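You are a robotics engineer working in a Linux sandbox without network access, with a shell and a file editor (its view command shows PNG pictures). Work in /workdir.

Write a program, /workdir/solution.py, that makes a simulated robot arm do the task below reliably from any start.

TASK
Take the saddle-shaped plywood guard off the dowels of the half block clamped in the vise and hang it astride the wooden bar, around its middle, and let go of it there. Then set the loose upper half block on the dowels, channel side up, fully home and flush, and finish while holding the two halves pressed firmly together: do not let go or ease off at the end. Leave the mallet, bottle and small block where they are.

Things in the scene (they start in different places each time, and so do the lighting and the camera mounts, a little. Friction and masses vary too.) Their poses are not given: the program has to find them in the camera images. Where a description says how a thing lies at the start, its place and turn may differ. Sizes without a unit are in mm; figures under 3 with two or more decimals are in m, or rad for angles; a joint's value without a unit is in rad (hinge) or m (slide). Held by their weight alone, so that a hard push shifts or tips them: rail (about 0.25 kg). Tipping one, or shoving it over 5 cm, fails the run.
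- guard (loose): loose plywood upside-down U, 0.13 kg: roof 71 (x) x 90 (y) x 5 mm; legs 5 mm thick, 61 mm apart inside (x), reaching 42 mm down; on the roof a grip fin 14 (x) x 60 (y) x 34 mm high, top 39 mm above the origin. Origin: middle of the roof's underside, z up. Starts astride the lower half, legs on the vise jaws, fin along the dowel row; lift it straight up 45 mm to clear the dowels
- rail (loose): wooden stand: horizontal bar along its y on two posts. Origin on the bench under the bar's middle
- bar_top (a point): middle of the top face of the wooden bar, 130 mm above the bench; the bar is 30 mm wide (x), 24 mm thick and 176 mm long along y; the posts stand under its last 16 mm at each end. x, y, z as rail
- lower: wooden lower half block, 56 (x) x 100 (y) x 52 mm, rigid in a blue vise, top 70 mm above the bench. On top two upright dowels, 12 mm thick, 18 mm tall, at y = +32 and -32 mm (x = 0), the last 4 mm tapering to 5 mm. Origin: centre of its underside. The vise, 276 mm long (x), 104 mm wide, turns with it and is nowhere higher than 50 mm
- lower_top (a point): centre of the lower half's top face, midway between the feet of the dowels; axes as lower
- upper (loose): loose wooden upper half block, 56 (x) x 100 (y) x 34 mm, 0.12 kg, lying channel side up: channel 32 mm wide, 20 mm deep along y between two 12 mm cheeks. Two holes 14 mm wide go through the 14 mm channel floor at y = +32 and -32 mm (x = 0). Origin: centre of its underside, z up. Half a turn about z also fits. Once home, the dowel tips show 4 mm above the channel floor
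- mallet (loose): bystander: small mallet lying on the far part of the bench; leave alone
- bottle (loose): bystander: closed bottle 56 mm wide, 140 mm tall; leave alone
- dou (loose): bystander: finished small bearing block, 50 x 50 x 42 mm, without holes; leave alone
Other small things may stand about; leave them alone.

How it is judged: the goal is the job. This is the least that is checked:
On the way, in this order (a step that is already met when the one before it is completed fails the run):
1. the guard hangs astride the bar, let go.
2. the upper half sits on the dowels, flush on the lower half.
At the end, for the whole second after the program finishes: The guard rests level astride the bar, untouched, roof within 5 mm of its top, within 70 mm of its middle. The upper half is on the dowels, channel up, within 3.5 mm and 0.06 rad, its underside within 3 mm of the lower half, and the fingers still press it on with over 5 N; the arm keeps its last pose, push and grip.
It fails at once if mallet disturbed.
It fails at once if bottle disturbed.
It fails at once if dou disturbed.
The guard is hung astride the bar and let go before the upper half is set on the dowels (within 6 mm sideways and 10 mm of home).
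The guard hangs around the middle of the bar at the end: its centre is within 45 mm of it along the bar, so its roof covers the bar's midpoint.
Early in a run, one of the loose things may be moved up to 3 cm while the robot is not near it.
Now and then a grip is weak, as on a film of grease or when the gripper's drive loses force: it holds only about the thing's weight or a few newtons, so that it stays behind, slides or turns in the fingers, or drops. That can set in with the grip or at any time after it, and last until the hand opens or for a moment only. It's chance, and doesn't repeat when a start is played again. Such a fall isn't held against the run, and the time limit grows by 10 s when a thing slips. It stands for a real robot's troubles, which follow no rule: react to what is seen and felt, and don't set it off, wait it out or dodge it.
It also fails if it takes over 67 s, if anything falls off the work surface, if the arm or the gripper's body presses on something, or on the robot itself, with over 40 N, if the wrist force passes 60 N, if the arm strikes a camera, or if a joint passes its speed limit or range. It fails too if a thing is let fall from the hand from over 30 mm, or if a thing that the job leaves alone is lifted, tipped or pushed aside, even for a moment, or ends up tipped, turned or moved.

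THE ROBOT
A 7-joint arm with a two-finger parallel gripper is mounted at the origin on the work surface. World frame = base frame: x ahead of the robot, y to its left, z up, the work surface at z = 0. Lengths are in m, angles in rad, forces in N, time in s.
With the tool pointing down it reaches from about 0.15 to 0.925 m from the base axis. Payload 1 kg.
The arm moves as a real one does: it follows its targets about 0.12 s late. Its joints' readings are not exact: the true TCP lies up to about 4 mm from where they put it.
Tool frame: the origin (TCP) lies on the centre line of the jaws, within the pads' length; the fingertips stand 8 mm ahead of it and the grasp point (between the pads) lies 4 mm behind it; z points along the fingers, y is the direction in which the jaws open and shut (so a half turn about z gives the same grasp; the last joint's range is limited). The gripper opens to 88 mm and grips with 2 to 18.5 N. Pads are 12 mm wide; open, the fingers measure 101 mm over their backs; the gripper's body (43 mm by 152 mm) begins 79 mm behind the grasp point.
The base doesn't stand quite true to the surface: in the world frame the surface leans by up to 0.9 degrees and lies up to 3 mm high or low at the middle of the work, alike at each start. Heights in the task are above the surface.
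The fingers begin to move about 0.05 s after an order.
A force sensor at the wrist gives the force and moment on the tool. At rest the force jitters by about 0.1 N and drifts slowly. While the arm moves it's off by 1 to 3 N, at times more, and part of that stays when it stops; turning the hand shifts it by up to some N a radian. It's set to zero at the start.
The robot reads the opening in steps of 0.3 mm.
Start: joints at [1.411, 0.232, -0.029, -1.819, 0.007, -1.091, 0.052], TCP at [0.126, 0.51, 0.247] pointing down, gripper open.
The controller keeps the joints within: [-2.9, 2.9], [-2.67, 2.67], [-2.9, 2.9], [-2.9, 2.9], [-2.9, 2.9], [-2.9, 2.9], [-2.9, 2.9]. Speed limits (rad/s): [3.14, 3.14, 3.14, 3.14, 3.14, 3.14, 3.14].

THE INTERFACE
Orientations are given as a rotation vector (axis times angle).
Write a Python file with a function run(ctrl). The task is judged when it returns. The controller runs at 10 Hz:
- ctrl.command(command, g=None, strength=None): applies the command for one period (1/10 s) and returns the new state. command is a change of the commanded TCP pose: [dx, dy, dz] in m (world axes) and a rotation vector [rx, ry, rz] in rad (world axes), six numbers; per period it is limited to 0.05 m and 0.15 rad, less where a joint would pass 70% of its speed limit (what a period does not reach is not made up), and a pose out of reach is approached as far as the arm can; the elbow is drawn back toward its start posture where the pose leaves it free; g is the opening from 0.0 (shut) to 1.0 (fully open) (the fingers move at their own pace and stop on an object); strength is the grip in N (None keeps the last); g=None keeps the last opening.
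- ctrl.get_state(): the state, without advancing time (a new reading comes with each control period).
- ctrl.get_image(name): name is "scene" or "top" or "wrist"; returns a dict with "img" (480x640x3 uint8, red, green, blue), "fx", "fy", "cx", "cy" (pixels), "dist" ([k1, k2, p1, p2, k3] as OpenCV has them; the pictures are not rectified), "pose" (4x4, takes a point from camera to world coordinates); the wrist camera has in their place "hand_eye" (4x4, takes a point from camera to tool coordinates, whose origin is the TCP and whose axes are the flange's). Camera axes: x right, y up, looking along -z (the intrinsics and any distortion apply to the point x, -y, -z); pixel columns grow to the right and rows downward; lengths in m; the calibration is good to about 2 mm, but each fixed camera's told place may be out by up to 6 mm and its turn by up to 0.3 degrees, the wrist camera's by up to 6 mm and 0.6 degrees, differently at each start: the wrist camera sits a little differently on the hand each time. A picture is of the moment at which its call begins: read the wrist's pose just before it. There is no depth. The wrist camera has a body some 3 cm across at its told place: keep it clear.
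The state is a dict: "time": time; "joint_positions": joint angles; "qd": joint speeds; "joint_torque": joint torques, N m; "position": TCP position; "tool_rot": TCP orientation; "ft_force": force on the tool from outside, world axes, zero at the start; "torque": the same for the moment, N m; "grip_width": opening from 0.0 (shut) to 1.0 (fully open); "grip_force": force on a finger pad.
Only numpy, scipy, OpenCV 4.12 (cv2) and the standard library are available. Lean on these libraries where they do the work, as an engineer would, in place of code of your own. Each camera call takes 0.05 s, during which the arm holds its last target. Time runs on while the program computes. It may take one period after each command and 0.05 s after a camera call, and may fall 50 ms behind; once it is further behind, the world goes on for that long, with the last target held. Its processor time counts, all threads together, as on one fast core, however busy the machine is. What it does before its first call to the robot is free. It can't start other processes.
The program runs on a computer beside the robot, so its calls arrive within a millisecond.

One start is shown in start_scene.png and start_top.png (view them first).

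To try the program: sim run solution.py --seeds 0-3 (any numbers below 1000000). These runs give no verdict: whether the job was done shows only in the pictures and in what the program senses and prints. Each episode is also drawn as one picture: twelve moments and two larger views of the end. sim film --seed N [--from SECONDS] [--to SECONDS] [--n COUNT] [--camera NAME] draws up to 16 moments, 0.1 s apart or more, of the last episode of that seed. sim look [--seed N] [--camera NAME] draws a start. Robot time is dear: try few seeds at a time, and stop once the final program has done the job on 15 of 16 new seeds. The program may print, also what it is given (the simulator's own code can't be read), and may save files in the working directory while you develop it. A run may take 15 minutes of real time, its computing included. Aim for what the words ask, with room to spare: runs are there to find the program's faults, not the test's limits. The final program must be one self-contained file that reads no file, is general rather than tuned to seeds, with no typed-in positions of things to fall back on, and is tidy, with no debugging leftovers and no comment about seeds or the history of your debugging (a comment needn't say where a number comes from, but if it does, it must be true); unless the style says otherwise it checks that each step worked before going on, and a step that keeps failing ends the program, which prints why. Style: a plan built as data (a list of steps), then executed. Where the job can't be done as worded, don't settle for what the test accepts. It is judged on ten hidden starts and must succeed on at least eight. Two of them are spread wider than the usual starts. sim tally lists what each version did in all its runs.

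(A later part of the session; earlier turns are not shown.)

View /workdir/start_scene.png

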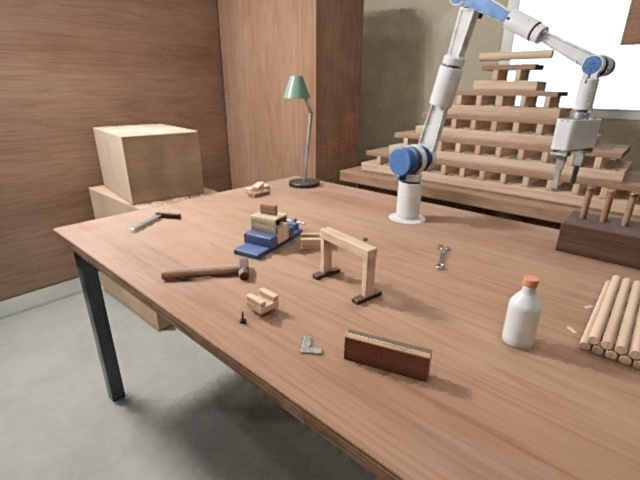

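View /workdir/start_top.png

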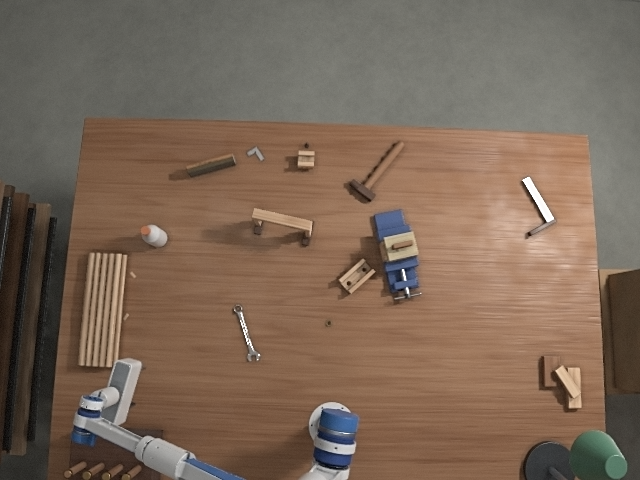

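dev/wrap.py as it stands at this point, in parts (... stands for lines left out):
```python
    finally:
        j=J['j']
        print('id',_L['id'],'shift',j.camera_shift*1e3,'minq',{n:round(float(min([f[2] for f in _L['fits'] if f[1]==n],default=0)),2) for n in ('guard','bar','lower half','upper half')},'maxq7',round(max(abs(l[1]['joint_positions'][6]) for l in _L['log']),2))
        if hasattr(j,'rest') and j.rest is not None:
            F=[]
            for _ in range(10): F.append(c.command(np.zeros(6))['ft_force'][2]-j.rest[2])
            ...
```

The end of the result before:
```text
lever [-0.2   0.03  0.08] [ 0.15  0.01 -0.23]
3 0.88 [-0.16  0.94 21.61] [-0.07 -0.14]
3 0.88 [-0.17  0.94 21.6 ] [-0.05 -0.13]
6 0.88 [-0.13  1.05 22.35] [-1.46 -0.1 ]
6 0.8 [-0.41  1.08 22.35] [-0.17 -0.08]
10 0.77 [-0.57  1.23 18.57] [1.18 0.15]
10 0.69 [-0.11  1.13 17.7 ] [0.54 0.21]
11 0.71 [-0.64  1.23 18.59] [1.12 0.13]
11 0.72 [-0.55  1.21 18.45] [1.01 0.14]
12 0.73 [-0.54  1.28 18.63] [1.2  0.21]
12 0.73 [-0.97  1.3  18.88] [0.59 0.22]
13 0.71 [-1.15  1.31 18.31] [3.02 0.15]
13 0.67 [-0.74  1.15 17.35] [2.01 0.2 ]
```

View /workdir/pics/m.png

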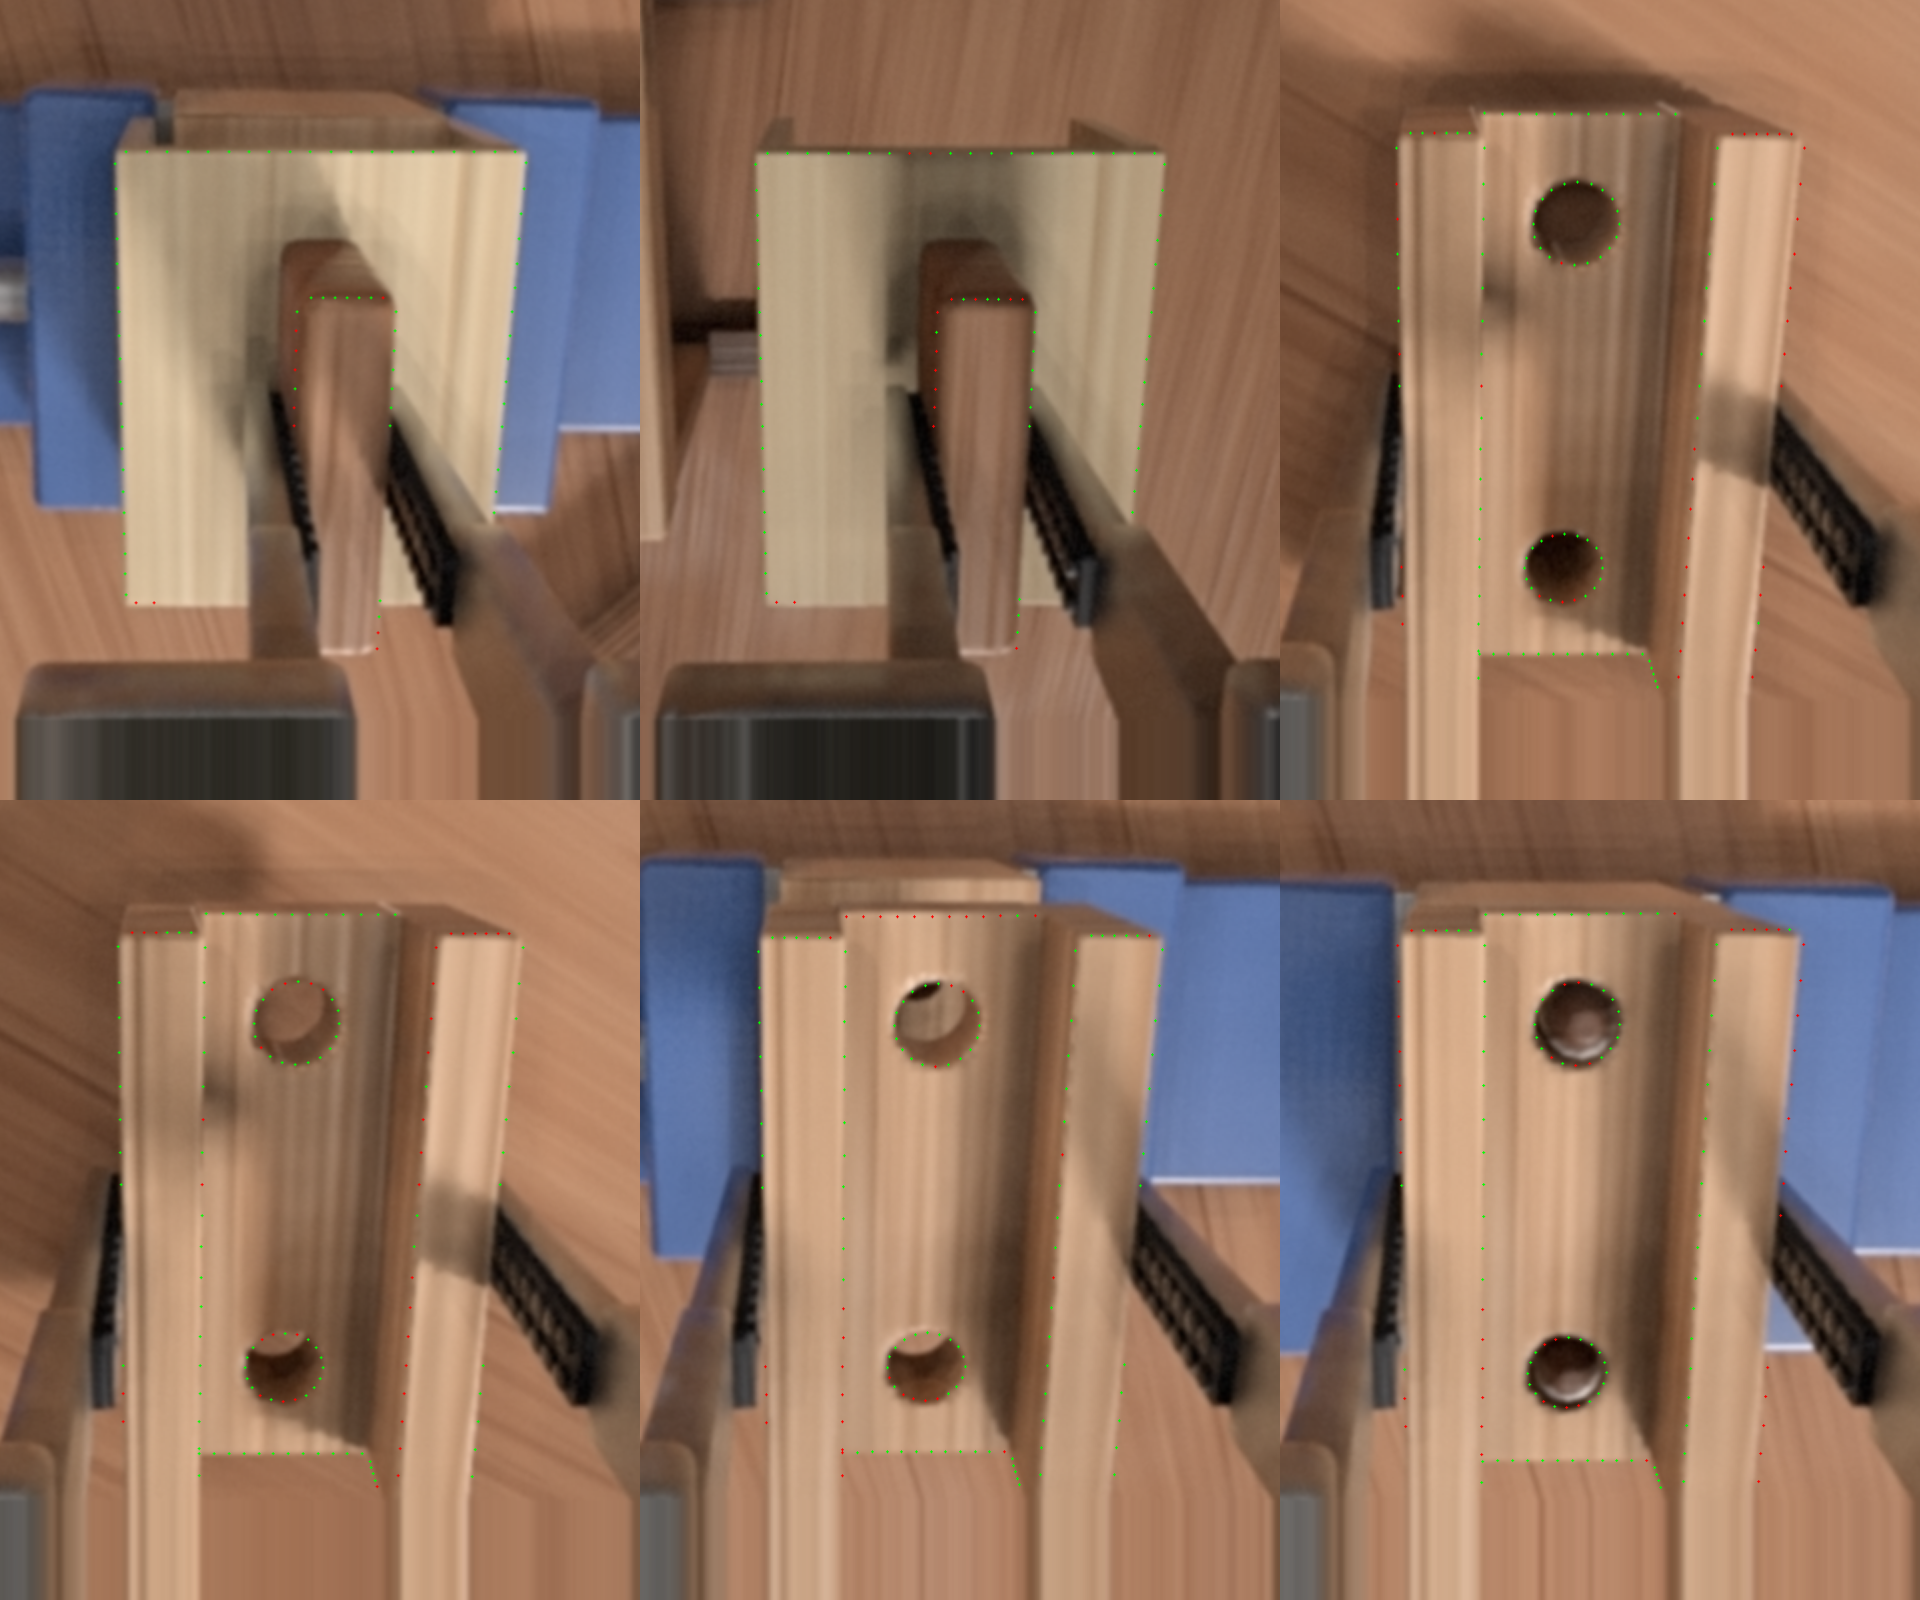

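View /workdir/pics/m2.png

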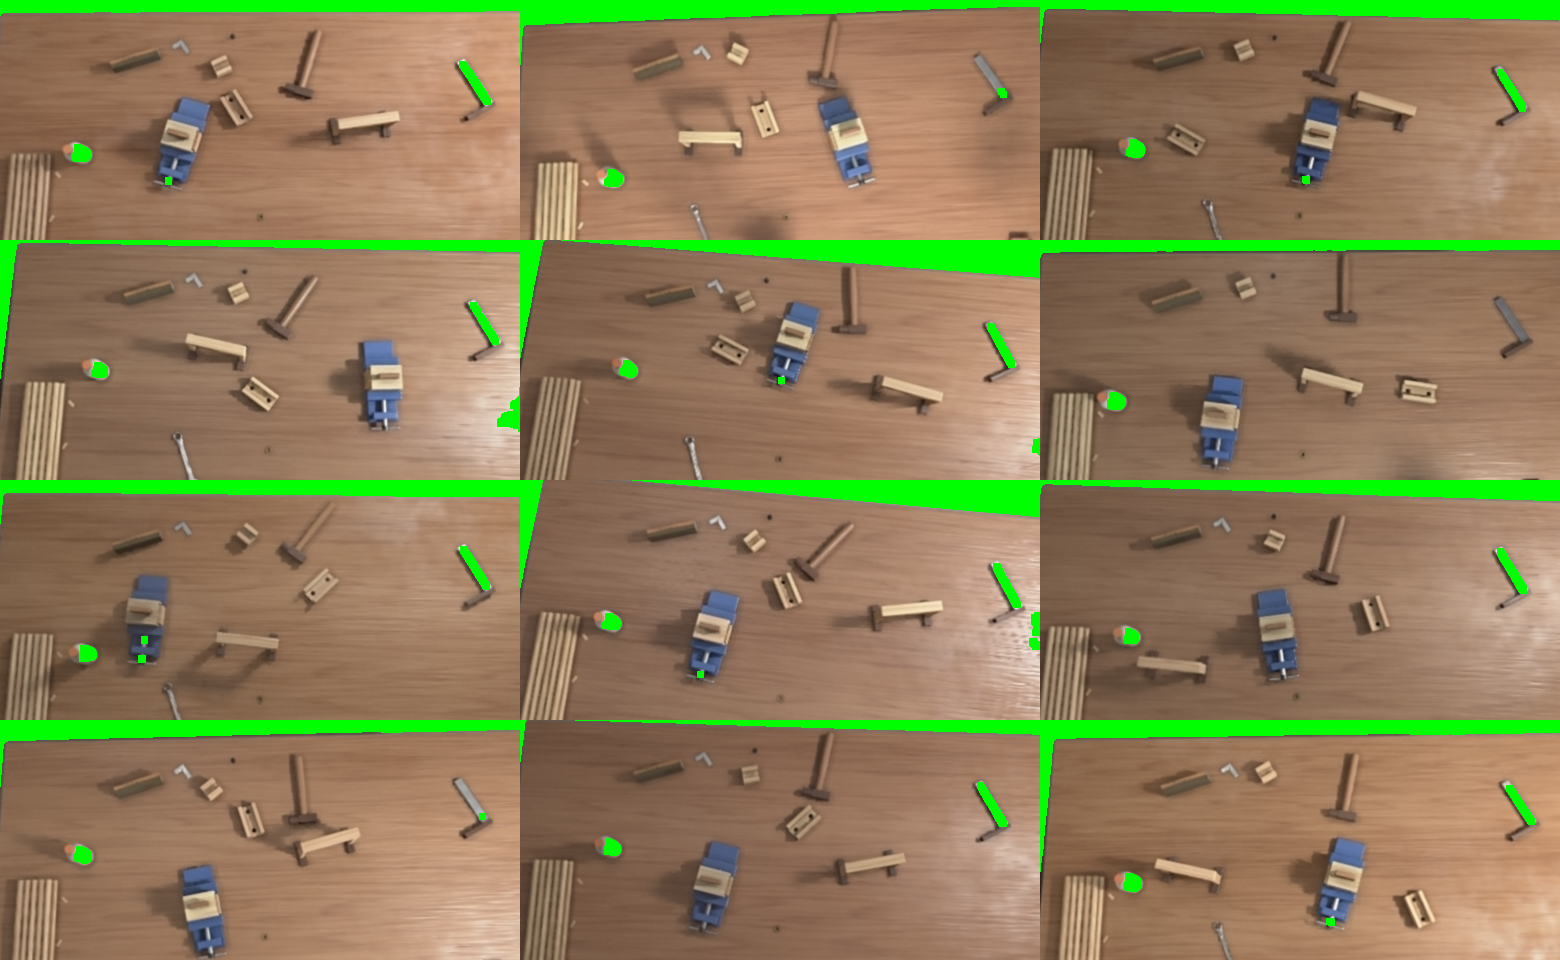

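```bash
cd /workdir; python3 - <<'E'
s=open('/workdir/solution.py').read()
head=s[:s.index('# ---------------------------------------------------------------- the arm')]
def rep(a,b):
    global head
    assert head.count(a)==1,a
    head=head.replace(a,b)
rep("""TRAVEL_HEIGHT = 0.23      # the fingers, and a guard hanging from them, clear everything on the bench
TURN_LIMIT = 2.7          # hand's turn from the radial direction that the last joint allows
MAX_FAILURES = 3          # of any one step
""","""TRAVEL_HEIGHT = 0.24      # the fingers, and whatever hangs from them, clear everything on the bench
TURN_LIMIT = 2.6          # hand's turn from the radial direction that the last joint allows
SENSOR_HEIGHT = 0.2       # of the force sensor over the underside of the gripped upper half
WORK_CENTRE, WORK_REACH = np.array([0.53, 0.0]), np.array([0.3, 0.53])   # the part of the bench that is searched
MAX_FAILURES = 3          # of any one step
""")
rep('''    """Fingers and gripper body in the tool frame."""
    y = opening / MM / 2
    return Shape([(-7, 7, y, y + 7, -45, 8), (-7, 7, -y - 7, -y, -45, 8),
                  (-10, 10, y, y + 14, -85, -45), (-10, 10, -y - 14, -y, -85, -45),
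                  (-22, 22, -76, 76, -150, -83)])
''','''    """What the wrist camera sees of the hand, in the tool frame: the fingers and their carriages."""
    y = opening / MM / 2
    side = [(-6, 6, y, y + 7, -45, 8), (-8, 8, y, y + 14, -72, -45), (-12, 12, y - 3, y + 45, -90, -72)]
    return Shape(side + [(x0, x1, -y1, -y0, z0, z1) for x0, x1, y0, y1, z0, z1 in side])
''')
rep("""    levels=(BAR_HEIGHT,), look_height=0.10)""","""    levels=(BAR_HEIGHT,), look_height=0.11)""")
rep("""    levels=(LOWER_HEIGHT,), look_height=0.085)
""","""    levels=(LOWER_HEIGHT,), look_height=0.095)

STAND = Shape([(-15, 15, -88, 88, -130, 0), (-36, 36, -45, 45, -42, 5), (-7, 7, -30, 30, 5, 39)])   # with the guard
HAND_OUTLINE = Shape([(-22, 22, -76, 76, -150, -83), (50, 85, -37, -2, -157, -122), (-7, 7, -48, 48, -83, 8)]).points
""")
rep('''    def search(self, thing,''','''    def plan_view(self, image, corner, size, cell, z):
        """The image as seen on the level plane at z, on a grid with x along its rows."""
        grid = np.array([[cell, 0, corner[0]], [0, cell, corner[1]], [0, 0, z], [0, 0, 1]])
        return cv2.warpPerspective(image, self.projection @ grid, size, flags=cv2.INTER_LINEAR | cv2.WARP_INVERSE_MAP,
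                                   borderMode=cv2.BORDER_REPLICATE)

    def white_spots(self, cell=4 * MM):
        """Places (x, y) in and around the work area that hold something broad and white, as the bottle is."""
        reach = WORK_REACH + (0, 0.1)
        plan = self.plan_view(self.image, WORK_CENTRE - reach, (2 * reach / cell).astype(int), cell, z=0.06)
        paleness = plan[..., 2] / plan[..., 0]
        white = (paleness > 1.3 * np.median(paleness)) & (paleness < 1.1)
        white = cv2.morphologyEx(white.astype(np.uint8), cv2.MORPH_OPEN, np.ones((7, 7)))
        return WORK_CENTRE - reach + cell * np.argwhere(white.T)

    def search(self, thing,''')
rep("""        planes = {}
        for z in {patch[0] for patch in patches}:
            grid = np.array([[cell, 0, corner[0] - pad * cell], [0, cell, corner[1] - pad * cell],
                             [0, 0, level + z * MM], [0, 0, 1]])
            planes[z] = cv2.warpPerspective(light, self.projection @ grid, (cols + 2 * pad, rows + 2 * pad),
                                            flags=cv2.INTER_LINEAR | cv2.WARP_INVERSE_MAP,
                                            borderMode=cv2.BORDER_REPLICATE)
""","""        planes = {z: self.plan_view(light, corner - pad * cell, (cols + 2 * pad, rows + 2 * pad), cell, level + z * MM)
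                  for z in {patch[0] for patch in patches}}
""")
rep("""        return np.mean((abs(gaps(x)) < 1.2) & (weight > 0.2)), moved(x)

    def best_fit(self, shape, guesses, slack, enough=0.85):
        best = (0.0, None)
""","""        tolerance = max(1.2, 0.55 * MM * self.matrix[0, 0] / np.linalg.norm(self.eye - guess[:3, 3]))
        return np.mean((abs(gaps(x)) < tolerance) & (weight > 0.2)), moved(x)

    def best_fit(self, shape, guesses, slack, enough=0.8):
        \"\"\"Fit from one guess after another, until one is good enough.\"\"\"
        best = (0.0, None)
""")
rep("""GOOD_FIT = 0.6
RESTING = np.array([0.01, 0.01, 0.01, 0.006, 0.006, 0.1])
ASKEW = np.array([0.01, 0.01, 0.02, 0.2, 0.2, 0.1])
GRIPPED = np.array([0.005, 0.01, 0.01, 0.05, 0.005, 0.02])
""","""GOOD_FIT = 0.55
# Slack along and about a thing's own axes.
RESTING = np.array([0.01, 0.01, 0.01, 0.004, 0.004, 0.1])
ASKEW = np.array([0.01, 0.01, 0.02, 0.2, 0.2, 0.1])
GRIPPED = np.array([0.005, 0.01, 0.01, 0.001, 0.001, 0.02])
TURNED_IN_GRIP = np.array([0.005, 0.01, 0.01, 0.1, 0.001, 0.02])
""")
rep("from scipy.spatial.transform import Rotation","from scipy.spatial.distance import cdist\nfrom scipy.spatial.transform import Rotation")
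rep("from typing import Callable","from typing import Callable, Optional")
rep("from dataclasses import dataclass","from collections import Counter\nfrom dataclasses import dataclass")
rep('''class Lost(Failed):
    """The thing being handled is no longer in the hand."""


''','')
tail='''# ---------------------------------------------------------------- the arm

class Arm:
    def __init__(self, ctrl):
        self.ctrl = ctrl
        self.state = ctrl.get_state()
        self.target = self.pose
        self.load = None          # the Thing in the hand
        self.rest = self.wrench   # the sensor's reading when nothing was being touched

    @property
    def pose(self):
        return frame(self.state["position"], self.state["tool_rot"])

    @property
    def opening(self):
        return self.state["grip_width"] * FULL_OPENING

    @property
    def wrench(self):
        return np.r_[self.state["ft_force"], self.state["torque"]]

    @property
    def push(self):
        """Force and moment of whatever is being touched."""
        return self.wrench - self.rest

    @property
    def grip_is_firm(self):
        return self.state["grip_force"] > 0.6 * GRIP_FORCE

    @property
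    def load_is_lost(self):
        return self.load is not None and self.opening < self.load.grip_width - 4 * MM

    def step(self, target=None, **gripper):
        """Run one control period."""
        target = self.target if target is None else target
        change = np.r_[target[:3, 3] - self.target[:3, 3], rotvec_of(target @ inv(self.target))]
        self.state, self.target = self.ctrl.command(change, **gripper), target
        if self.load_is_lost:
            raise Failed(f"the {self.load.name} slipped out of the fingers")

    def settle(self):
        for _ in range(8):
            self.step()
            if np.abs(self.state["qd"]).max() < 0.015:
                break

    def tare(self):
        first = self.wrench
        self.step()
        self.rest = (first + self.wrench) / 2

    def move(self, goal, speed=0.4, limit=15.0, settle=True):
        """Move smoothly in a straight line, turning the hand the way round that the last joint allows.
        Backs off and fails if a force of more than `limit` stands against the move."""
        def coordinates(pose):
            yaw = bearing(pose) + wrist_turn(pose)
            return np.r_[pose[:3, 3], yaw, rotvec_of(upright(0, 0, 0, -yaw) @ pose @ FLIP)]

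        start, force = coordinates(self.target), self.wrench[:3]
        way = coordinates(goal) - start
        distance, turn = np.linalg.norm(way[:3]), np.linalg.norm(way[3:])
        ahead = way[:3] / max(distance, MM)
        duration = max(1.5 * distance / speed, 1.5 * turn / 1.4, 2.2 * np.sqrt(distance))
        for u in np.linspace(0, 1, int(duration / PERIOD) + 2)[1:]:
            now = start + way * u * u * (3 - 2 * u)
            self.step(upright(*now[:4]) @ frame(rotvec=now[4:]) @ FLIP)
            if (self.wrench[:3] - force) @ ahead < -limit - max(0, force @ ahead):
                self.step(frame(-5 * MM * ahead) @ self.pose)
                raise Failed("the hand met something on its way")
        if settle:
            self.settle()
            miss = np.linalg.norm(self.pose[:3, 3] - goal[:3, 3])
            if miss > 0.03:
                self.target = self.pose
                raise Failed("the arm did not reach its goal")
            if miss > 3 * MM or np.linalg.norm(rotvec_of(goal @ inv(self.pose))) > 0.015:
                self.target = self.pose    # the controller drops what a period does not reach
                self.step(goal)
                self.settle()

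    def travel(self, goal, height=TRAVEL_HEIGHT):
        """Move to `goal`; unless it is close by, go up, across at about `height` or higher, and down."""
        speed, height = 0.3 if self.load else 0.4, max(height, goal[2, 3])
        if (np.linalg.norm(goal[:2, 3] - self.target[:2, 3]) > 0.02
                or abs(wrist_turn(goal) - wrist_turn(self.target)) > 0.2):
            margin = 0.005 if self.load else 0.04
            if self.target[2, 3] < height - margin:
                self.move(at_height(self.target, height), speed, settle=False)
            if goal[2, 3] < height - margin:
                self.move(at_height(goal, height), speed, settle=False)
        self.move(goal, speed)

    def start_fingers(self, opening):
        self.step(g=min(1.0, opening / FULL_OPENING), strength=GRIP_FORCE)

    def set_fingers(self, opening):
        self.start_fingers(opening)
        for _ in range(15):
            before = self.opening
            self.step()
            if abs(self.opening - before) < 0.5 * MM:
                break

    def bear_down(self, force, speed, pivot=None):
        """One period of pushing down with `force`, no faster than `speed`, giving way to sideways forces
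        and, if a pivot is given, to moments that tip the hand about it."""
        push, moment = np.split(self.push, 2)
        down = np.clip((force - push[2]) * speed / force, -speed, speed) * PERIOD
        change = frame((*give_way(push[:2], 0.7, 0.15 * MM, 0.5 * MM), -down))
        if pivot is not None:
            moment = moment + np.cross((0, 0, SENSOR_HEIGHT), push)
            change = change @ frame(pivot, (*give_way(moment[:2], 0.06, 0.008, 0.002), 0)) @ frame(-pivot)
        self.step(change @ self.target)

    def touch_down(self, depth):
        """Lower the load by up to `depth` until it rests on something; returns whether it does."""
        floor = self.target[2, 3] - depth
        self.tare()
        while self.target[2, 3] > floor:
            self.step(raised(self.target, -0.012 * PERIOD))
            if self.push[2] > 2.0:
                return True
        return False


def give_way(effort, dead_band, gain, most):
    """One period's step along a force or moment."""
    size = np.linalg.norm(effort)
    return effort / max(size, 1e-9) * np.clip((size - dead_band) * gain, 0, most)


# ---------------------------------------------------------------- the job

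class Job:
    """What the robot knows, and the actions that the plan is made of."""

    def __init__(self, ctrl):
        self.ctrl, self.arm = ctrl, Arm(ctrl)
        self.home = self.arm.pose
        self.camera_shift = np.zeros(3)   # correction of the wrist camera's told place, in tool axes
        self.poses = {}                   # by thing
        self.astray = set()               # things that may have fallen or turned since they were last seen
        self.tall_spots = None            # places (x, y) to keep a low hand away from
        self.held = None                  # pose of the load in the tool frame

    @property
    def load_pose(self):
        return self.arm.pose @ self.held

    # -------- seeing

    def wrist_view(self):
        tool = self.arm.pose
        shot = self.ctrl.get_image("wrist")
        return View(shot, tool @ frame(self.camera_shift) @ shot["hand_eye"], [(hand_shape(self.arm.opening), tool)])

    def survey(self, *things):
        """Find things roughly in the top camera's picture, with the arm parked beside the work."""
        if np.linalg.norm(self.arm.pose[:3, 3] - self.home[:3, 3]) > 0.02:
            self.arm.travel(self.home)
        shot = self.ctrl.get_image("top")
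        view = View(shot, shot["pose"])
        self.tall_spots = view.white_spots()
        for thing in things:
            levels = thing.levels if thing in self.astray else thing.levels[:1]
            found = [view.search(thing, WORK_CENTRE, WORK_REACH, level, np.radians(np.arange(-90, 90, 7.5)), 3.5 * MM)[0]
                     for level in levels]
            score, pose = max(found, key=lambda result: result[0])
            if score < 0.5:
                raise Failed(f"the top camera does not show the {thing.name}")
            self.poses[thing] = pose

    def measure(self, thing):
        """Fit a thing's pose, near where it was last known, in a new wrist picture."""
        view, last = self.wrist_view(), self.poses[thing]
        if self.arm.load:
            view.blockers.append((self.arm.load.shape, self.load_pose))
        if thing in self.astray:
            levels, reach, yaws, cell = thing.levels, 0.11, np.arange(-90, 90, 6), 2.5 * MM
        else:
            levels, reach, yaws, cell = [last[2, 3]], 0.055, np.arange(-28, 29, 4), 2 * MM
        found = [hit for level in levels
                 for hit in view.search(thing, last[:2, 3], reach, level, yaw_of(last) + np.radians(yaws), cell, 3)]
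        guesses = [pose for _, pose in sorted(found, key=lambda result: -result[0])][:5]
        rescaled = [frame((view.eye - guess[:3, 3]) * share) @ guess for guess in guesses[:2] for share in (0.04, -0.04)]
        quality, pose = view.best_fit(thing.shape, guesses + [last] + rescaled, RESTING)
        if thing in self.astray and quality < 0.75:
            leans = [(0, 0, 0), (0.25, 0, 0), (-0.25, 0, 0), (0, 0.25, 0), (0, -0.25, 0)]
            askew = view.best_fit(thing.shape, [guess @ frame(rotvec=lean) for guess in guesses for lean in leans], ASKEW)
            if askew[0] > quality + 0.1:
                quality, pose = askew
        if quality < GOOD_FIT:
            raise Failed(f"the wrist camera does not show the {thing.name} the right way up")
        self.poses[thing] = pose
        return pose

    def measure_load(self):
        """Fit the load's pose in the hand; returns whether it has slid or turned since it was last known.
        A small turn cannot be told from the fit's own error, and is not believed."""
        view, tool, before, shape = self.wrist_view(), self.arm.pose, self.held, self.arm.load.shape
        quality, pose = view.best_fit(shape, [tool @ before], GRIPPED)
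        if quality < 0.75:
            guesses = (tool @ frame((0, 0, slide), (0, turn, 0)) @ before
                       for turn in (0, 0.15, -0.15, 0.3, -0.3, 0.5, -0.5) for slide in (0, 0.008, 0.016, -0.008))
            slipped = view.best_fit(shape, guesses, TURNED_IN_GRIP, enough=0.75)
            if slipped[0] > quality + 0.1:
                quality, pose = slipped
        if quality < GOOD_FIT - 0.1:
            raise Failed(f"the wrist camera does not show how the {self.arm.load.name} sits in the hand")
        self.held = inv(tool) @ pose
        change = inv(before) @ self.held
        return np.linalg.norm(change[:3, 3]) > 3 * MM or tilt_of(change) > 0.07

    def upper_offset(self):
        """How far the upper half is from home: sideways, upward, in turn and in tilt."""
        offset = inv(self.poses[LOWER]) @ (self.load_pose if self.arm.load else self.poses[UPPER])
        return np.array([np.linalg.norm(offset[:2, 3]), offset[2, 3], abs(wrap(yaw_of(offset), np.pi)), tilt_of(offset)])

    def upper_is_home(self):
        return (self.upper_offset() < (4 * MM, 4 * MM, 0.06, 0.07)).all()

    # -------- choosing hand poses

    def clearance(self, points):
        """Least distance from the points to the stand and to other tall things."""
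        low = points[points[:, 2] < 0.16, :2]
        return min(STAND.distance(apply(inv(self.poses[BAR]), points)).min(),
                   cdist(low, self.tall_spots).min(initial=np.inf))

    def choose(self, options, then=None):
        """The tool pose with room around it that needs least turning, within the last joint's range there
        and, carried on without turning, over the pose `then`."""
        def cost(tool):
            turn = wrist_turn(tool)
            beyond = max(0, abs(turn) - TURN_LIMIT)
            if then is not None:
                beyond += max(0, abs(turn + bearing(tool) - bearing(then)) - TURN_LIMIT + 0.4)
            cramped = max(0, 0.02 - self.clearance(apply(tool, HAND_OUTLINE)))
            return abs(turn - wrist_turn(self.arm.target)) + 100 * beyond + 500 * cramped
        return min(options, key=cost)

    def grip_pose(self, thing):
        return self.choose(hand_over(self.poses[thing], thing.grip_height), self.poses[BAR] if thing is GUARD else None)

    def look_pose(self, thing):
        """Over the thing, or beside it when a load would block the view."""
        pose = self.poses[thing]
        tool = self.grip_pose(thing) if thing.grip_width else self.choose(hand_over(pose, thing.look_height))
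        height = TRAVEL_HEIGHT if thing in self.astray else pose[2, 3] + thing.look_height
        tool = upright(*pose[:2, 3], height, yaw_of(tool)) @ FLIP
        return tool @ frame((0.012, 0.095, 0)) if self.arm.load else tool

    def place_pose(self, support):
        """Tool pose that puts the load's origin on the support's."""
        return self.choose([self.poses[support] @ turn @ inv(self.held) for turn in (np.eye(4), HALF_TURN)])

    # -------- actions

    def calibrate(self):
        """Look at the guard with the hand at two turns; its apparent shift is the camera's misplacement."""
        last = self.look_pose(GUARD)
        first = last @ upright(0, 0, 0, np.copysign(np.pi / 2, wrist_turn(last)))
        places, axes = [], []
        for tool in (first, last):
            self.arm.travel(tool)
            places.append(self.measure(GUARD)[:2, 3])
            axes.append(self.arm.pose[:2, :2])
        shift = np.linalg.solve(axes[0] - axes[1], places[1] - places[0])
        if np.linalg.norm(shift) > 12 * MM:
            raise Failed("the two views of the guard disagree")
        self.camera_shift = np.r_[shift, 0]
        self.poses[LOWER] = raised(self.poses[GUARD], LOWER.levels[0] - GUARD.levels[0])

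    def locate(self, thing):
        """Measure a thing's pose from close by, and again if it was not where it was expected.
        If it is not seen there at all, ask the top camera first."""
        arm = self.arm
        for attempt in range(2):
            expected, tool = self.poses[thing], self.look_pose(thing)
            if np.linalg.norm(tool[:3, 3] - arm.target[:3, 3]) > 0.012 or abs(wrist_turn(tool) - wrist_turn(arm.target)) > 0.2:
                arm.travel(tool, TRAVEL_HEIGHT if attempt == 0 else tool[2, 3])
            try:
                pose = self.measure(thing)
            except Failed:
                if thing is not LOWER:
                    self.survey(thing)
                raise
            if np.linalg.norm(pose[:2, 3] - expected[:2, 3]) < 0.025 and thing not in self.astray:
                break
            self.astray.discard(thing)

    def grip(self, thing):
        arm, tool = self.arm, self.grip_pose(thing)
        arm.start_fingers(thing.grip_width + 0.024)
        arm.travel(tool @ frame((0, 0, -0.04)), height=arm.target[2, 3])
        self.astray.add(thing)
        arm.move(tool, speed=0.07, limit=6.0)
        arm.tare()
        arm.set_fingers(0.0)
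        if abs(arm.opening - thing.grip_width) > 3 * MM or not arm.grip_is_firm:
            raise Failed(f"the fingers did not close squarely and firmly on the {thing.name}")
        arm.load, self.held = thing, inv(tool) @ self.poses[thing]
        self.measure_load()

    def let_go(self):
        self.poses[self.arm.load], self.arm.load = self.load_pose, None
        self.arm.set_fingers(FULL_OPENING)

    def lift(self, height):
        """Lift the load straight up; if the grip proves weak, put it back for a new one."""
        arm, start = self.arm, self.load_pose
        arm.move(raised(arm.target, height), speed=0.1)
        if self.measure_load() or not arm.grip_is_firm:
            name = arm.load.name
            arm.move(raised(start @ inv(self.held), 4 * MM), speed=0.08, limit=6.0)
            arm.touch_down(0.01)
            self.let_go()
            raise Failed(f"the grip on the {name} is weak")

    def hang(self):
        arm = self.arm
        self.measure_load()
        arm.travel(raised(self.place_pose(BAR), 0.06), height=arm.target[2, 3] - 0.02)
        self.measure_load()
        arm.move(raised(self.place_pose(BAR), 0.01), speed=0.12, limit=4.0)
        if not arm.touch_down(0.025):
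            raise Failed("the guard did not meet the bar")
        self.let_go()

    def check_hung(self):
        self.arm.move(raised(self.arm.target, 0.09))
        self.astray.discard(GUARD)
        try:
            offset = inv(self.poses[BAR]) @ self.measure(GUARD)
            if (abs(offset[:3, 3]) > (0.011, 0.025, 0.012)).any() or tilt_of(offset) > 0.06:
                raise Failed("the guard does not hang level at the middle of the bar")
        except Failed:
            self.astray.add(GUARD)
            raise

    def carry_to_dowels(self):
        """Carry the upper half low, so that a fall is short, unless something tall is near its way."""
        goal = raised(self.place_pose(LOWER), DOWEL_HEIGHT + 0.018)
        way = np.linspace(self.load_pose[:3, 3], self.poses[LOWER][:3, 3], 40)
        way[:, 2] = goal[2, 3]
        self.arm.travel(goal, goal[2, 3] if self.clearance(way) > 0.085 else TRAVEL_HEIGHT - 0.02)
        self.measure_load()

    def seat(self):
        """Lower the upper half over the dowels, letting their tapers guide it."""
        arm, goal = self.arm, self.place_pose(LOWER)
        arm.move(raised(goal, DOWEL_HEIGHT + 0.004), speed=0.06, limit=6.0)
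        arm.tare()
        for _ in range(45):
            arm.bear_down(7.0, speed=0.012)
            gap = arm.pose[2, 3] - goal[2, 3]
            if gap < -4 * MM or (gap < 4 * MM and arm.push[2] > 3.0):
                break
        slid = self.measure_load()
        if slid and self.upper_offset()[1] < 0.012:
            self.let_go()
            raise Failed("the upper half slid in the fingers")
        if not self.upper_is_home():
            arm.move(raised(arm.target, 0.06 - self.upper_offset()[1]), speed=0.1)
            self.locate(LOWER)
            raise Failed("the upper half did not go down over the dowels")

    def press(self):
        """Build up the push, tipping the hand until the faces bear evenly, and see that it holds."""
        arm = self.arm
        pivot, floor, steady = self.load_pose[:3, 3], arm.pose[2, 3] - 4 * MM, 0
        for _ in range(40):
            arm.bear_down(PRESS_FORCE, speed=0.008, pivot=pivot)
            steady = steady + 1 if abs(arm.push[2] - PRESS_FORCE) < 2.0 else 0
            if steady == 10 or arm.pose[2, 3] < floor:
                break
        slid = self.measure_load()
        arm.step()
        if slid or not self.upper_is_home() or not arm.grip_is_firm or arm.push[2] < 0.7 * PRESS_FORCE:
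            arm.step(arm.pose)
            self.let_go()
            raise Failed("the upper half is not held down firmly")

    def recover(self):
        """After a failure, leave an empty hand open and clear of things."""
        arm = self.arm
        if arm.load_is_lost:
            self.poses[arm.load], arm.load = upright(*self.load_pose[:3, 3], yaw_of(self.load_pose)), None
            arm.move(raised(arm.target, 0.02), settle=False)
        if arm.load is None:
            arm.set_fingers(FULL_OPENING)
            if arm.target[2, 3] < TRAVEL_HEIGHT:
                arm.move(at_height(arm.target, TRAVEL_HEIGHT))


# ---------------------------------------------------------------- the plan

@dataclass(frozen=True)
class Step:
    name: str
    action: Callable
    arguments: tuple = ()
    unless: Optional[Callable] = None   # the step is left out if this holds
    if_empty: Optional[str] = None      # step to go back to after a failure that leaves the hand empty
    if_loaded: Optional[str] = None     # and after one that leaves it loaded; by default the step itself


PLAN = [
    Step("survey the bench", Job.survey, (GUARD, BAR, UPPER)),
    Step("calibrate the wrist camera", Job.calibrate, if_empty="survey the bench"),
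    Step("locate the guard", Job.locate, (GUARD,)),
    Step("grip the guard", Job.grip, (GUARD,), if_empty="locate the guard", if_loaded="lift the guard"),
    Step("lift the guard", Job.lift, (0.055,), if_empty="locate the guard", if_loaded="locate the bar"),
    Step("locate the bar", Job.locate, (BAR,), if_empty="locate the guard"),
    Step("hang the guard", Job.hang, if_empty="locate the guard", if_loaded="locate the bar"),
    Step("check the guard", Job.check_hung, if_empty="locate the guard"),
    Step("locate the lower half", Job.locate, (LOWER,)),
    Step("locate the upper half", Job.locate, (UPPER,)),
    Step("grip the upper half", Job.grip, (UPPER,), if_empty="locate the upper half", if_loaded="lift the upper half"),
    Step("lift the upper half", Job.lift, (0.025,), unless=Job.upper_is_home,
         if_empty="locate the upper half", if_loaded="carry the upper half"),
    Step("carry the upper half", Job.carry_to_dowels, unless=Job.upper_is_home, if_empty="locate the upper half"),
    Step("seat the upper half", Job.seat, unless=Job.upper_is_home,
         if_empty="locate the upper half", if_loaded="carry the upper half"),
    Step("press the halves together", Job.press, if_empty="locate the upper half"),
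]


def run(ctrl):
    cv2.setNumThreads(1)
    job, names, failures, index = Job(ctrl), [step.name for step in PLAN], Counter(), 0
    while index < len(PLAN):
        step = PLAN[index]
        try:
            if not (step.unless and step.unless(job)):
                step.action(job, *step.arguments)
            index += 1
        except Failed as failure:
            print(f"Could not {step.name}: {failure}.")
            failures[step.name] += 1
            if failures[step.name] == MAX_FAILURES:
                print(f"Giving up: this step has failed {MAX_FAILURES} times.")
                return
            try:
                job.recover()
            except Failed as stuck:
                print(f"Giving up: {stuck} while backing away.")
                return
            index = names.index((step.if_loaded if job.arm.load else step.if_empty) or step.name)
    print("Done: the guard hangs on the bar and the halves are pressed together.")
'''
head=head.replace("@dataclass(frozen=True)\nclass Thing","@dataclass(frozen=True, eq=False)\nclass Thing")
open('/workdir/solution.py','w').write(head+tail)
w=open('/workdir/dev/wrap.py').read()
a=w.index("        if hasattr(j,'rest')"); b=w.index("        _pk.dump")
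w=w[:a]+"""        if j.arm.load is UPPER:
            F=[]; t=c.t
            for _ in range(10):
                st=c.command(np.zeros(6)); F.append(np.r_[st['ft_force'],st['torque']]-j.arm.rest)
            F=np.array(F); m=F.mean(0); M=m[3:]+np.cross((0,0,.2),m[:3])
            print(f'end {t:.1f}s hold {F[:,2].min():.1f}..{F[:,2].max():.1f} side',m[:2],'cop',np.array([-M[1],M[0]])/m[2]*1e3,'offset',j.upper_offset()*[1e3,1e3,57.3,57.3],'hand tilt',np.degrees(-j.arm.pose[:2,2]),'guard on bar',(inv(j.poses[BAR])@j.poses[GUARD])[:3,3]*1e3)
"""+w[b:]
open('/workdir/dev/wrap.py','w').write(w)
E
echo "VERB=False" > dev/quiet.py; dev/go.sh 1-2
```

```text
seed 1: stopped at 77.00 s: out of time (77.0 s, 5.12 s of it while the program computed)
  peaks (forces smoothed over 0.04 s; joint_speed as a share of its limit): {'wrist_N': 28.59, 'joint_speed': 0.42}
  printed:
      0.0 survey the bench
      0.0 calibrate the wrist camera
          fit guard q=0.80 [ 535.5 -170.    94.8] [14.4 -0.2 -0.1]
          fit guard q=0.77 [ 544.2 -169.7   96.2] [14.3  0.   0. ]
      7.1 locate the guard
          fit guard q=0.75 [ 540.1 -174.2   96.7] [14.3 -0.1  0.1]
      8.6 grip the guard
          fit guard q=0.86 [ 539.7 -175.    95.8] [14.5 -0.   0.1]
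          held [ 0.7  0.7 21.3] [ 0. -0.] w 14.0 gf 18.5 tcp [ 540.2 -174.1  117.1]
     12.6 lift the guard
          fit guard q=0.89 [ 539.6 -174.9  150.4] [14.4 -0.   0.1]
          held [ 0.6  0.7 21.4] [ 0. -0.] w 14.0 gf 18.5 tcp [ 540.1 -174.1  171.8]
     13.8 locate the bar
          fit bar q=0.69 [533.8 223.7 118.2] [-3.6 -0.   0. ]
          held [ 0.6  0.7 21.4] [ 0. -0.] w 14.0 gf 18.5 tcp [436.1 231.5 240.4]
     17.3 hang the guard
          fit guard q=0.86 [435.3 230.5 218.3] [0.2 0.  0. ]
          fit guard q=0.77 [533.8 223.9 178.5] [-3.8 -0.   0.1]
    Could not hang the guard: the hand met something on its way.
     20.0 locate the bar
          fit bar q=0.64 [534.4 225.  118.7] [-3.6 -0.   0. ]
          held [ 0.6  0.9 22.3] [ 0.  -0.1] w 14.0 gf 18.5 tcp [438.1 217.6 228.4]
     22.3 hang the guard
          fit guard q=0.81 [437.2 216.5 206.5] [-3.6  0.1  0. ]
          fit guard q=0.80 [534.5 225.6 179.5] [-3.6 -0.   0. ]
     25.9 check the guard
          fit guard q=0.78 [523.  226.7 133.8] [-3.6  0.2 -0.1]
    Could not check the guard: the guard does not hang level at the middle of the bar.
     27.7 locate the guard
          fit guard q=0.84 [523.1 226.3 134.3] [-3.6  0.3 -0.1]
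          fit guard q=0.89 [523.1 226.5 134.3] [-3.6  0.3 -0.1]
     29.3 grip the guard
          fit guard q=0.83 [522.9 226.3 133.2] [-3.6  0.2 -0.2]
          held [ 0.5  0.8 21.7] [ 0. -0.] w 14.0 gf 18.5 tcp [523.8 226.6 155. ]
     32.0 lift the guard
          fit guard q=0.90 [522.5 225.9 181. ] [-3.4  0.2 -0.1]
    Could not lift the guard: the grip on the guard is weak.
     36.8 locate the guard
          fit guard q=0.78 [523.4 226.8 133.9] [-3.7  0.4 -0.3]
          fit guard q=0.81 [523.5 226.8 134.6] [-3.6  0.3 -0.1]
     38.0 grip the guard
          fit guard q=0.81 [523.3 226.7 133.2] [-3.5  0.2 -0.1]
          held [ 0.1  0.8 22.1] [ 0. -0.] w 14.0 gf 18.5 tcp [524.2 226.7 155.3]
     40.6 lift the guard
          fit guard q=0.80 [523.  226.4 188. ] [-3.5  0.2 -0.1]
          held [ 0.2  0.8 22. ] [ 0. -0.] w 14.0 gf 18.5 tcp [523.9 226.5 209.9]
     41.8 locate the bar
          fit bar q=0.67 [536.2 214.8 117.4] [-3.6 -0.   0. ]
          held [ 0.2  0.8 22. ] [ 0. -0.] w 14.0 gf 18.5 tcp [439.3 218.8 229.5]
     43.4 hang the guard
          fit guard q=0.83 [438.5 218.  207.6] [-3.5 -0.  -0. ]
          fit guard q=0.84 [536.5 215.4 178.1] [-3.6 -0.1 -0. ]
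    Could not hang the guard: the hand met something on its way.
     46.0 locate the bar
          fit bar q=0.71 [536.  215.5 118.6] [-3.7 -0.  -0. ]
          held [ 0.5  0.9 22.2] [ 0.  -0.1] w 14.0 gf 18.5 tcp [441.  208.7 228.1]
     47.9 hang the guard
          fit guard q=0.82 [440.2 208.  206.1] [-3.6  0.  -0. ]
          fit guard q=0.86 [536.5 216.1 179.6] [-3.6 -0.1 -0. ]
     51.8 check the guard
          fit guard q=0.83 [521.5 217.2 133.5] [-3.6 -0.2 -0.1]
    Could not check the guard: the guard does not hang level at the middle of the bar.
     53.8 locate the guard
          fit guard q=0.83 [521.9 216.8 134.7] [-3.7  0.3 -0.1]
          fit guard q=0.88 [521.8 217.1 134.4] [-3.7  0.3 -0.1]
     55.4 grip the guard
          fit guard q=0.84 [521.6 216.9 133.2] [-3.6  0.2 -0.2]
          held [ 0.4  0.8 21.9] [ 0. -0.] w 14.0 gf 18.5 tcp [522.5 217.2 155.1]
     58.2 lift the guard
          fit guard q=0.83 [521.2 216.8 188. ] [-3.6  0.3 -0.1]
          held [ 0.5  0.8 21.8] [ 0. -0.] w 14.0 gf 18.5 tcp [522.2 217.1 209.7]
     59.3 locate the bar
          fit bar q=0.66 [532.  216.2 132.6] [-4.3 -0.  -0. ]
          held [ 0.5  0.8 21.8] [ 0. -0.] w 14.0 gf 18.5 tcp [440.9 209.6 229.4]
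     61.0 hang the guard
          fit guard q=0.84 [440.1 208.6 207.6] [-3.6 -0.  -0. ]
          fit guard q=0.78 [531.9 215.9 192.5] [-4.3 -0.  -0. ]
     65.0 check the guard
          fit guard q=0.81 [532.9 217.1 134.4] [-4.3  0.3 -0.1]
     66.0 locate the lower half
          fit lower half q=1.00 [ 538.4 -172.9   73.4] [15.   0.   0.1]
     69.2 locate the upper half
          fit upper half q=0.98 [604.9  73.7   2.4] [-71.9   0.1  -0. ]
     73.4 grip the upper half
          fit upper half q=0.73 [605.6  73.4   3. ] [-72.    0.2  -0.1]
          fit upper half q=0.81 [606.3  73.7   4.4] [-72.   -0.7  -0.4]
          held [ 0.6  0.5 16.8] [-0.  0.] w 55.9 gf 18.5 tcp [604.8  73.7  19.8]
     76.5 lift the upper half
    id 83059e shift [3.3 5.2 0. ] minq {'guard': 0.75, 'bar': 0.64, 'lower half': 1.0, 'upper half': 0.73} maxq7 2.16
seed 2: ran (38.46 s, 1.56 s of it while the program computed)
  peaks (forces smoothed over 0.04 s; joint_speed as a share of its limit): {'wrist_N': 14.31, 'joint_speed': 0.41}
  printed:
      0.0 survey the bench
      0.0 calibrate the wrist camera
          fit guard q=0.77 [537.4 -32.3  94.8] [-13.7   0.1  -0. ]
          fit guard q=0.95 [541.4 -37.5  94.2] [-13.5  -0.2   0.1]
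      6.1 locate the guard
          fit guard q=0.94 [542.  -33.2  94.2] [-13.6  -0.2   0.1]
      6.1 grip the guard
          fit guard q=0.66 [541.4 -33.6  93.9] [-13.7  -0.2   0.1]
          fit guard q=0.77 [541.6 -33.1  93.3] [-13.6  -0.8  -2.5]
          held [-0.1 -0.5 21.4] [-2.7 -0. ] w 14.0 gf 18.5 tcp [542.  -33.1 114.7]
      8.9 lift the guard
          fit guard q=0.72 [541.8 -33.3 147.6] [-13.5  -0.8  -2.5]
          fit guard q=0.75 [541.8 -33.3 147.9] [-13.4  -0.7  -2. ]
          held [-0.2 -0.2 21.8] [-2.7 -0. ] w 14.0 gf 18.4 tcp [542.  -33.1 169.3]
     10.3 locate the bar
          fit bar q=0.71 [ 631.5 -227.2  126.2] [-16.1   0.    0.1]
          held [-0.2 -0.2 21.8] [-2.7 -0. ] w 14.0 gf 18.4 tcp [ 734.8 -242.1  240.4]
     13.7 hang the guard
          fit guard q=0.79 [ 734.7 -242.3  217.8] [-15.1  -0.8  -2.6]
          fit guard q=0.77 [ 631.6 -227.4  186.8] [-16.2   0.    0. ]
     17.7 check the guard
          fit guard q=0.81 [ 632.9 -227.3  129.8] [-15.6  -0.2   0.2]
     18.7 locate the lower half
          fit lower half q=1.00 [541.8 -32.9  70.9] [-14.7  -0.   -0.1]
     21.3 locate the upper half
          fit upper half q=0.96 [537.7 396.6   1.8] [-29.3   0.1  -0. ]
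          fit upper half q=0.98 [537.  396.6   1.8] [-29.2   0.    0. ]
     25.8 grip the upper half
          fit upper half q=0.88 [536.7 396.7   1.9] [-29.2  -0.   -0. ]
          held [-0.  -0.3 17.3] [-0.  0.] w 55.9 gf 18.5 tcp [537.  396.5  19.2]
     28.3 lift the upper half
          fit upper half q=0.85 [536.9 396.8  26.6] [-29.2  -0.   -0.1]
          held [-0.1 -0.2 17.5] [-0.  0.] w 55.9 gf 18.5 tcp [537.2 396.7  44.1]
     29.0 carry the upper half
          fit upper half q=0.87 [541.6 -33.2 107.3] [-14.7  -0.1  -0.1]
          held [-0.2 -0.2 17.9] [-0.  0.] w 55.9 gf 18.5 tcp [541.8 -33.  125.1]
     32.1 seat the upper half
          fit upper half q=0.80 [542.3 -32.7  71.2] [-14.6  -0.1  -0.1]
          held [ 0.1 -0.1 18. ] [-0.  0.] w 55.9 gf 18.5 tcp [542.3 -32.9  89.2]
     34.9 press the halves together
          fit upper half q=0.83 [542.6 -32.6  71.6] [-14.6  -0.1  -0.2]
          held [ 0.2 -0.3 17.5] [-0.  0.] w 55.9 gf 18.5 tcp [542.8 -32.9  89.1]
    Done: the guard hangs on the bar and the halves are pressed together.
    id 27efcf shift [ 4.6 -0.6  0. ] minq {'guard': 0.66, 'bar': 0.71, 'lower half': 1.0, 'upper half': 0.8} maxq7 1.57
    end 36.2s hold 14.5..14.8 side [-3.2  0.6] cop [4.5 0.2] offset [0.8 0.7 0.1 0.1] hand tilt [-0.1 -0.1] guard on bar [1.3 0.3 3.6]
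seed 1 drawn, picture: /workdir/pics/film_19_1.png
seed 2 drawn, picture: /workdir/pics/film_19_2.png
2 run
```

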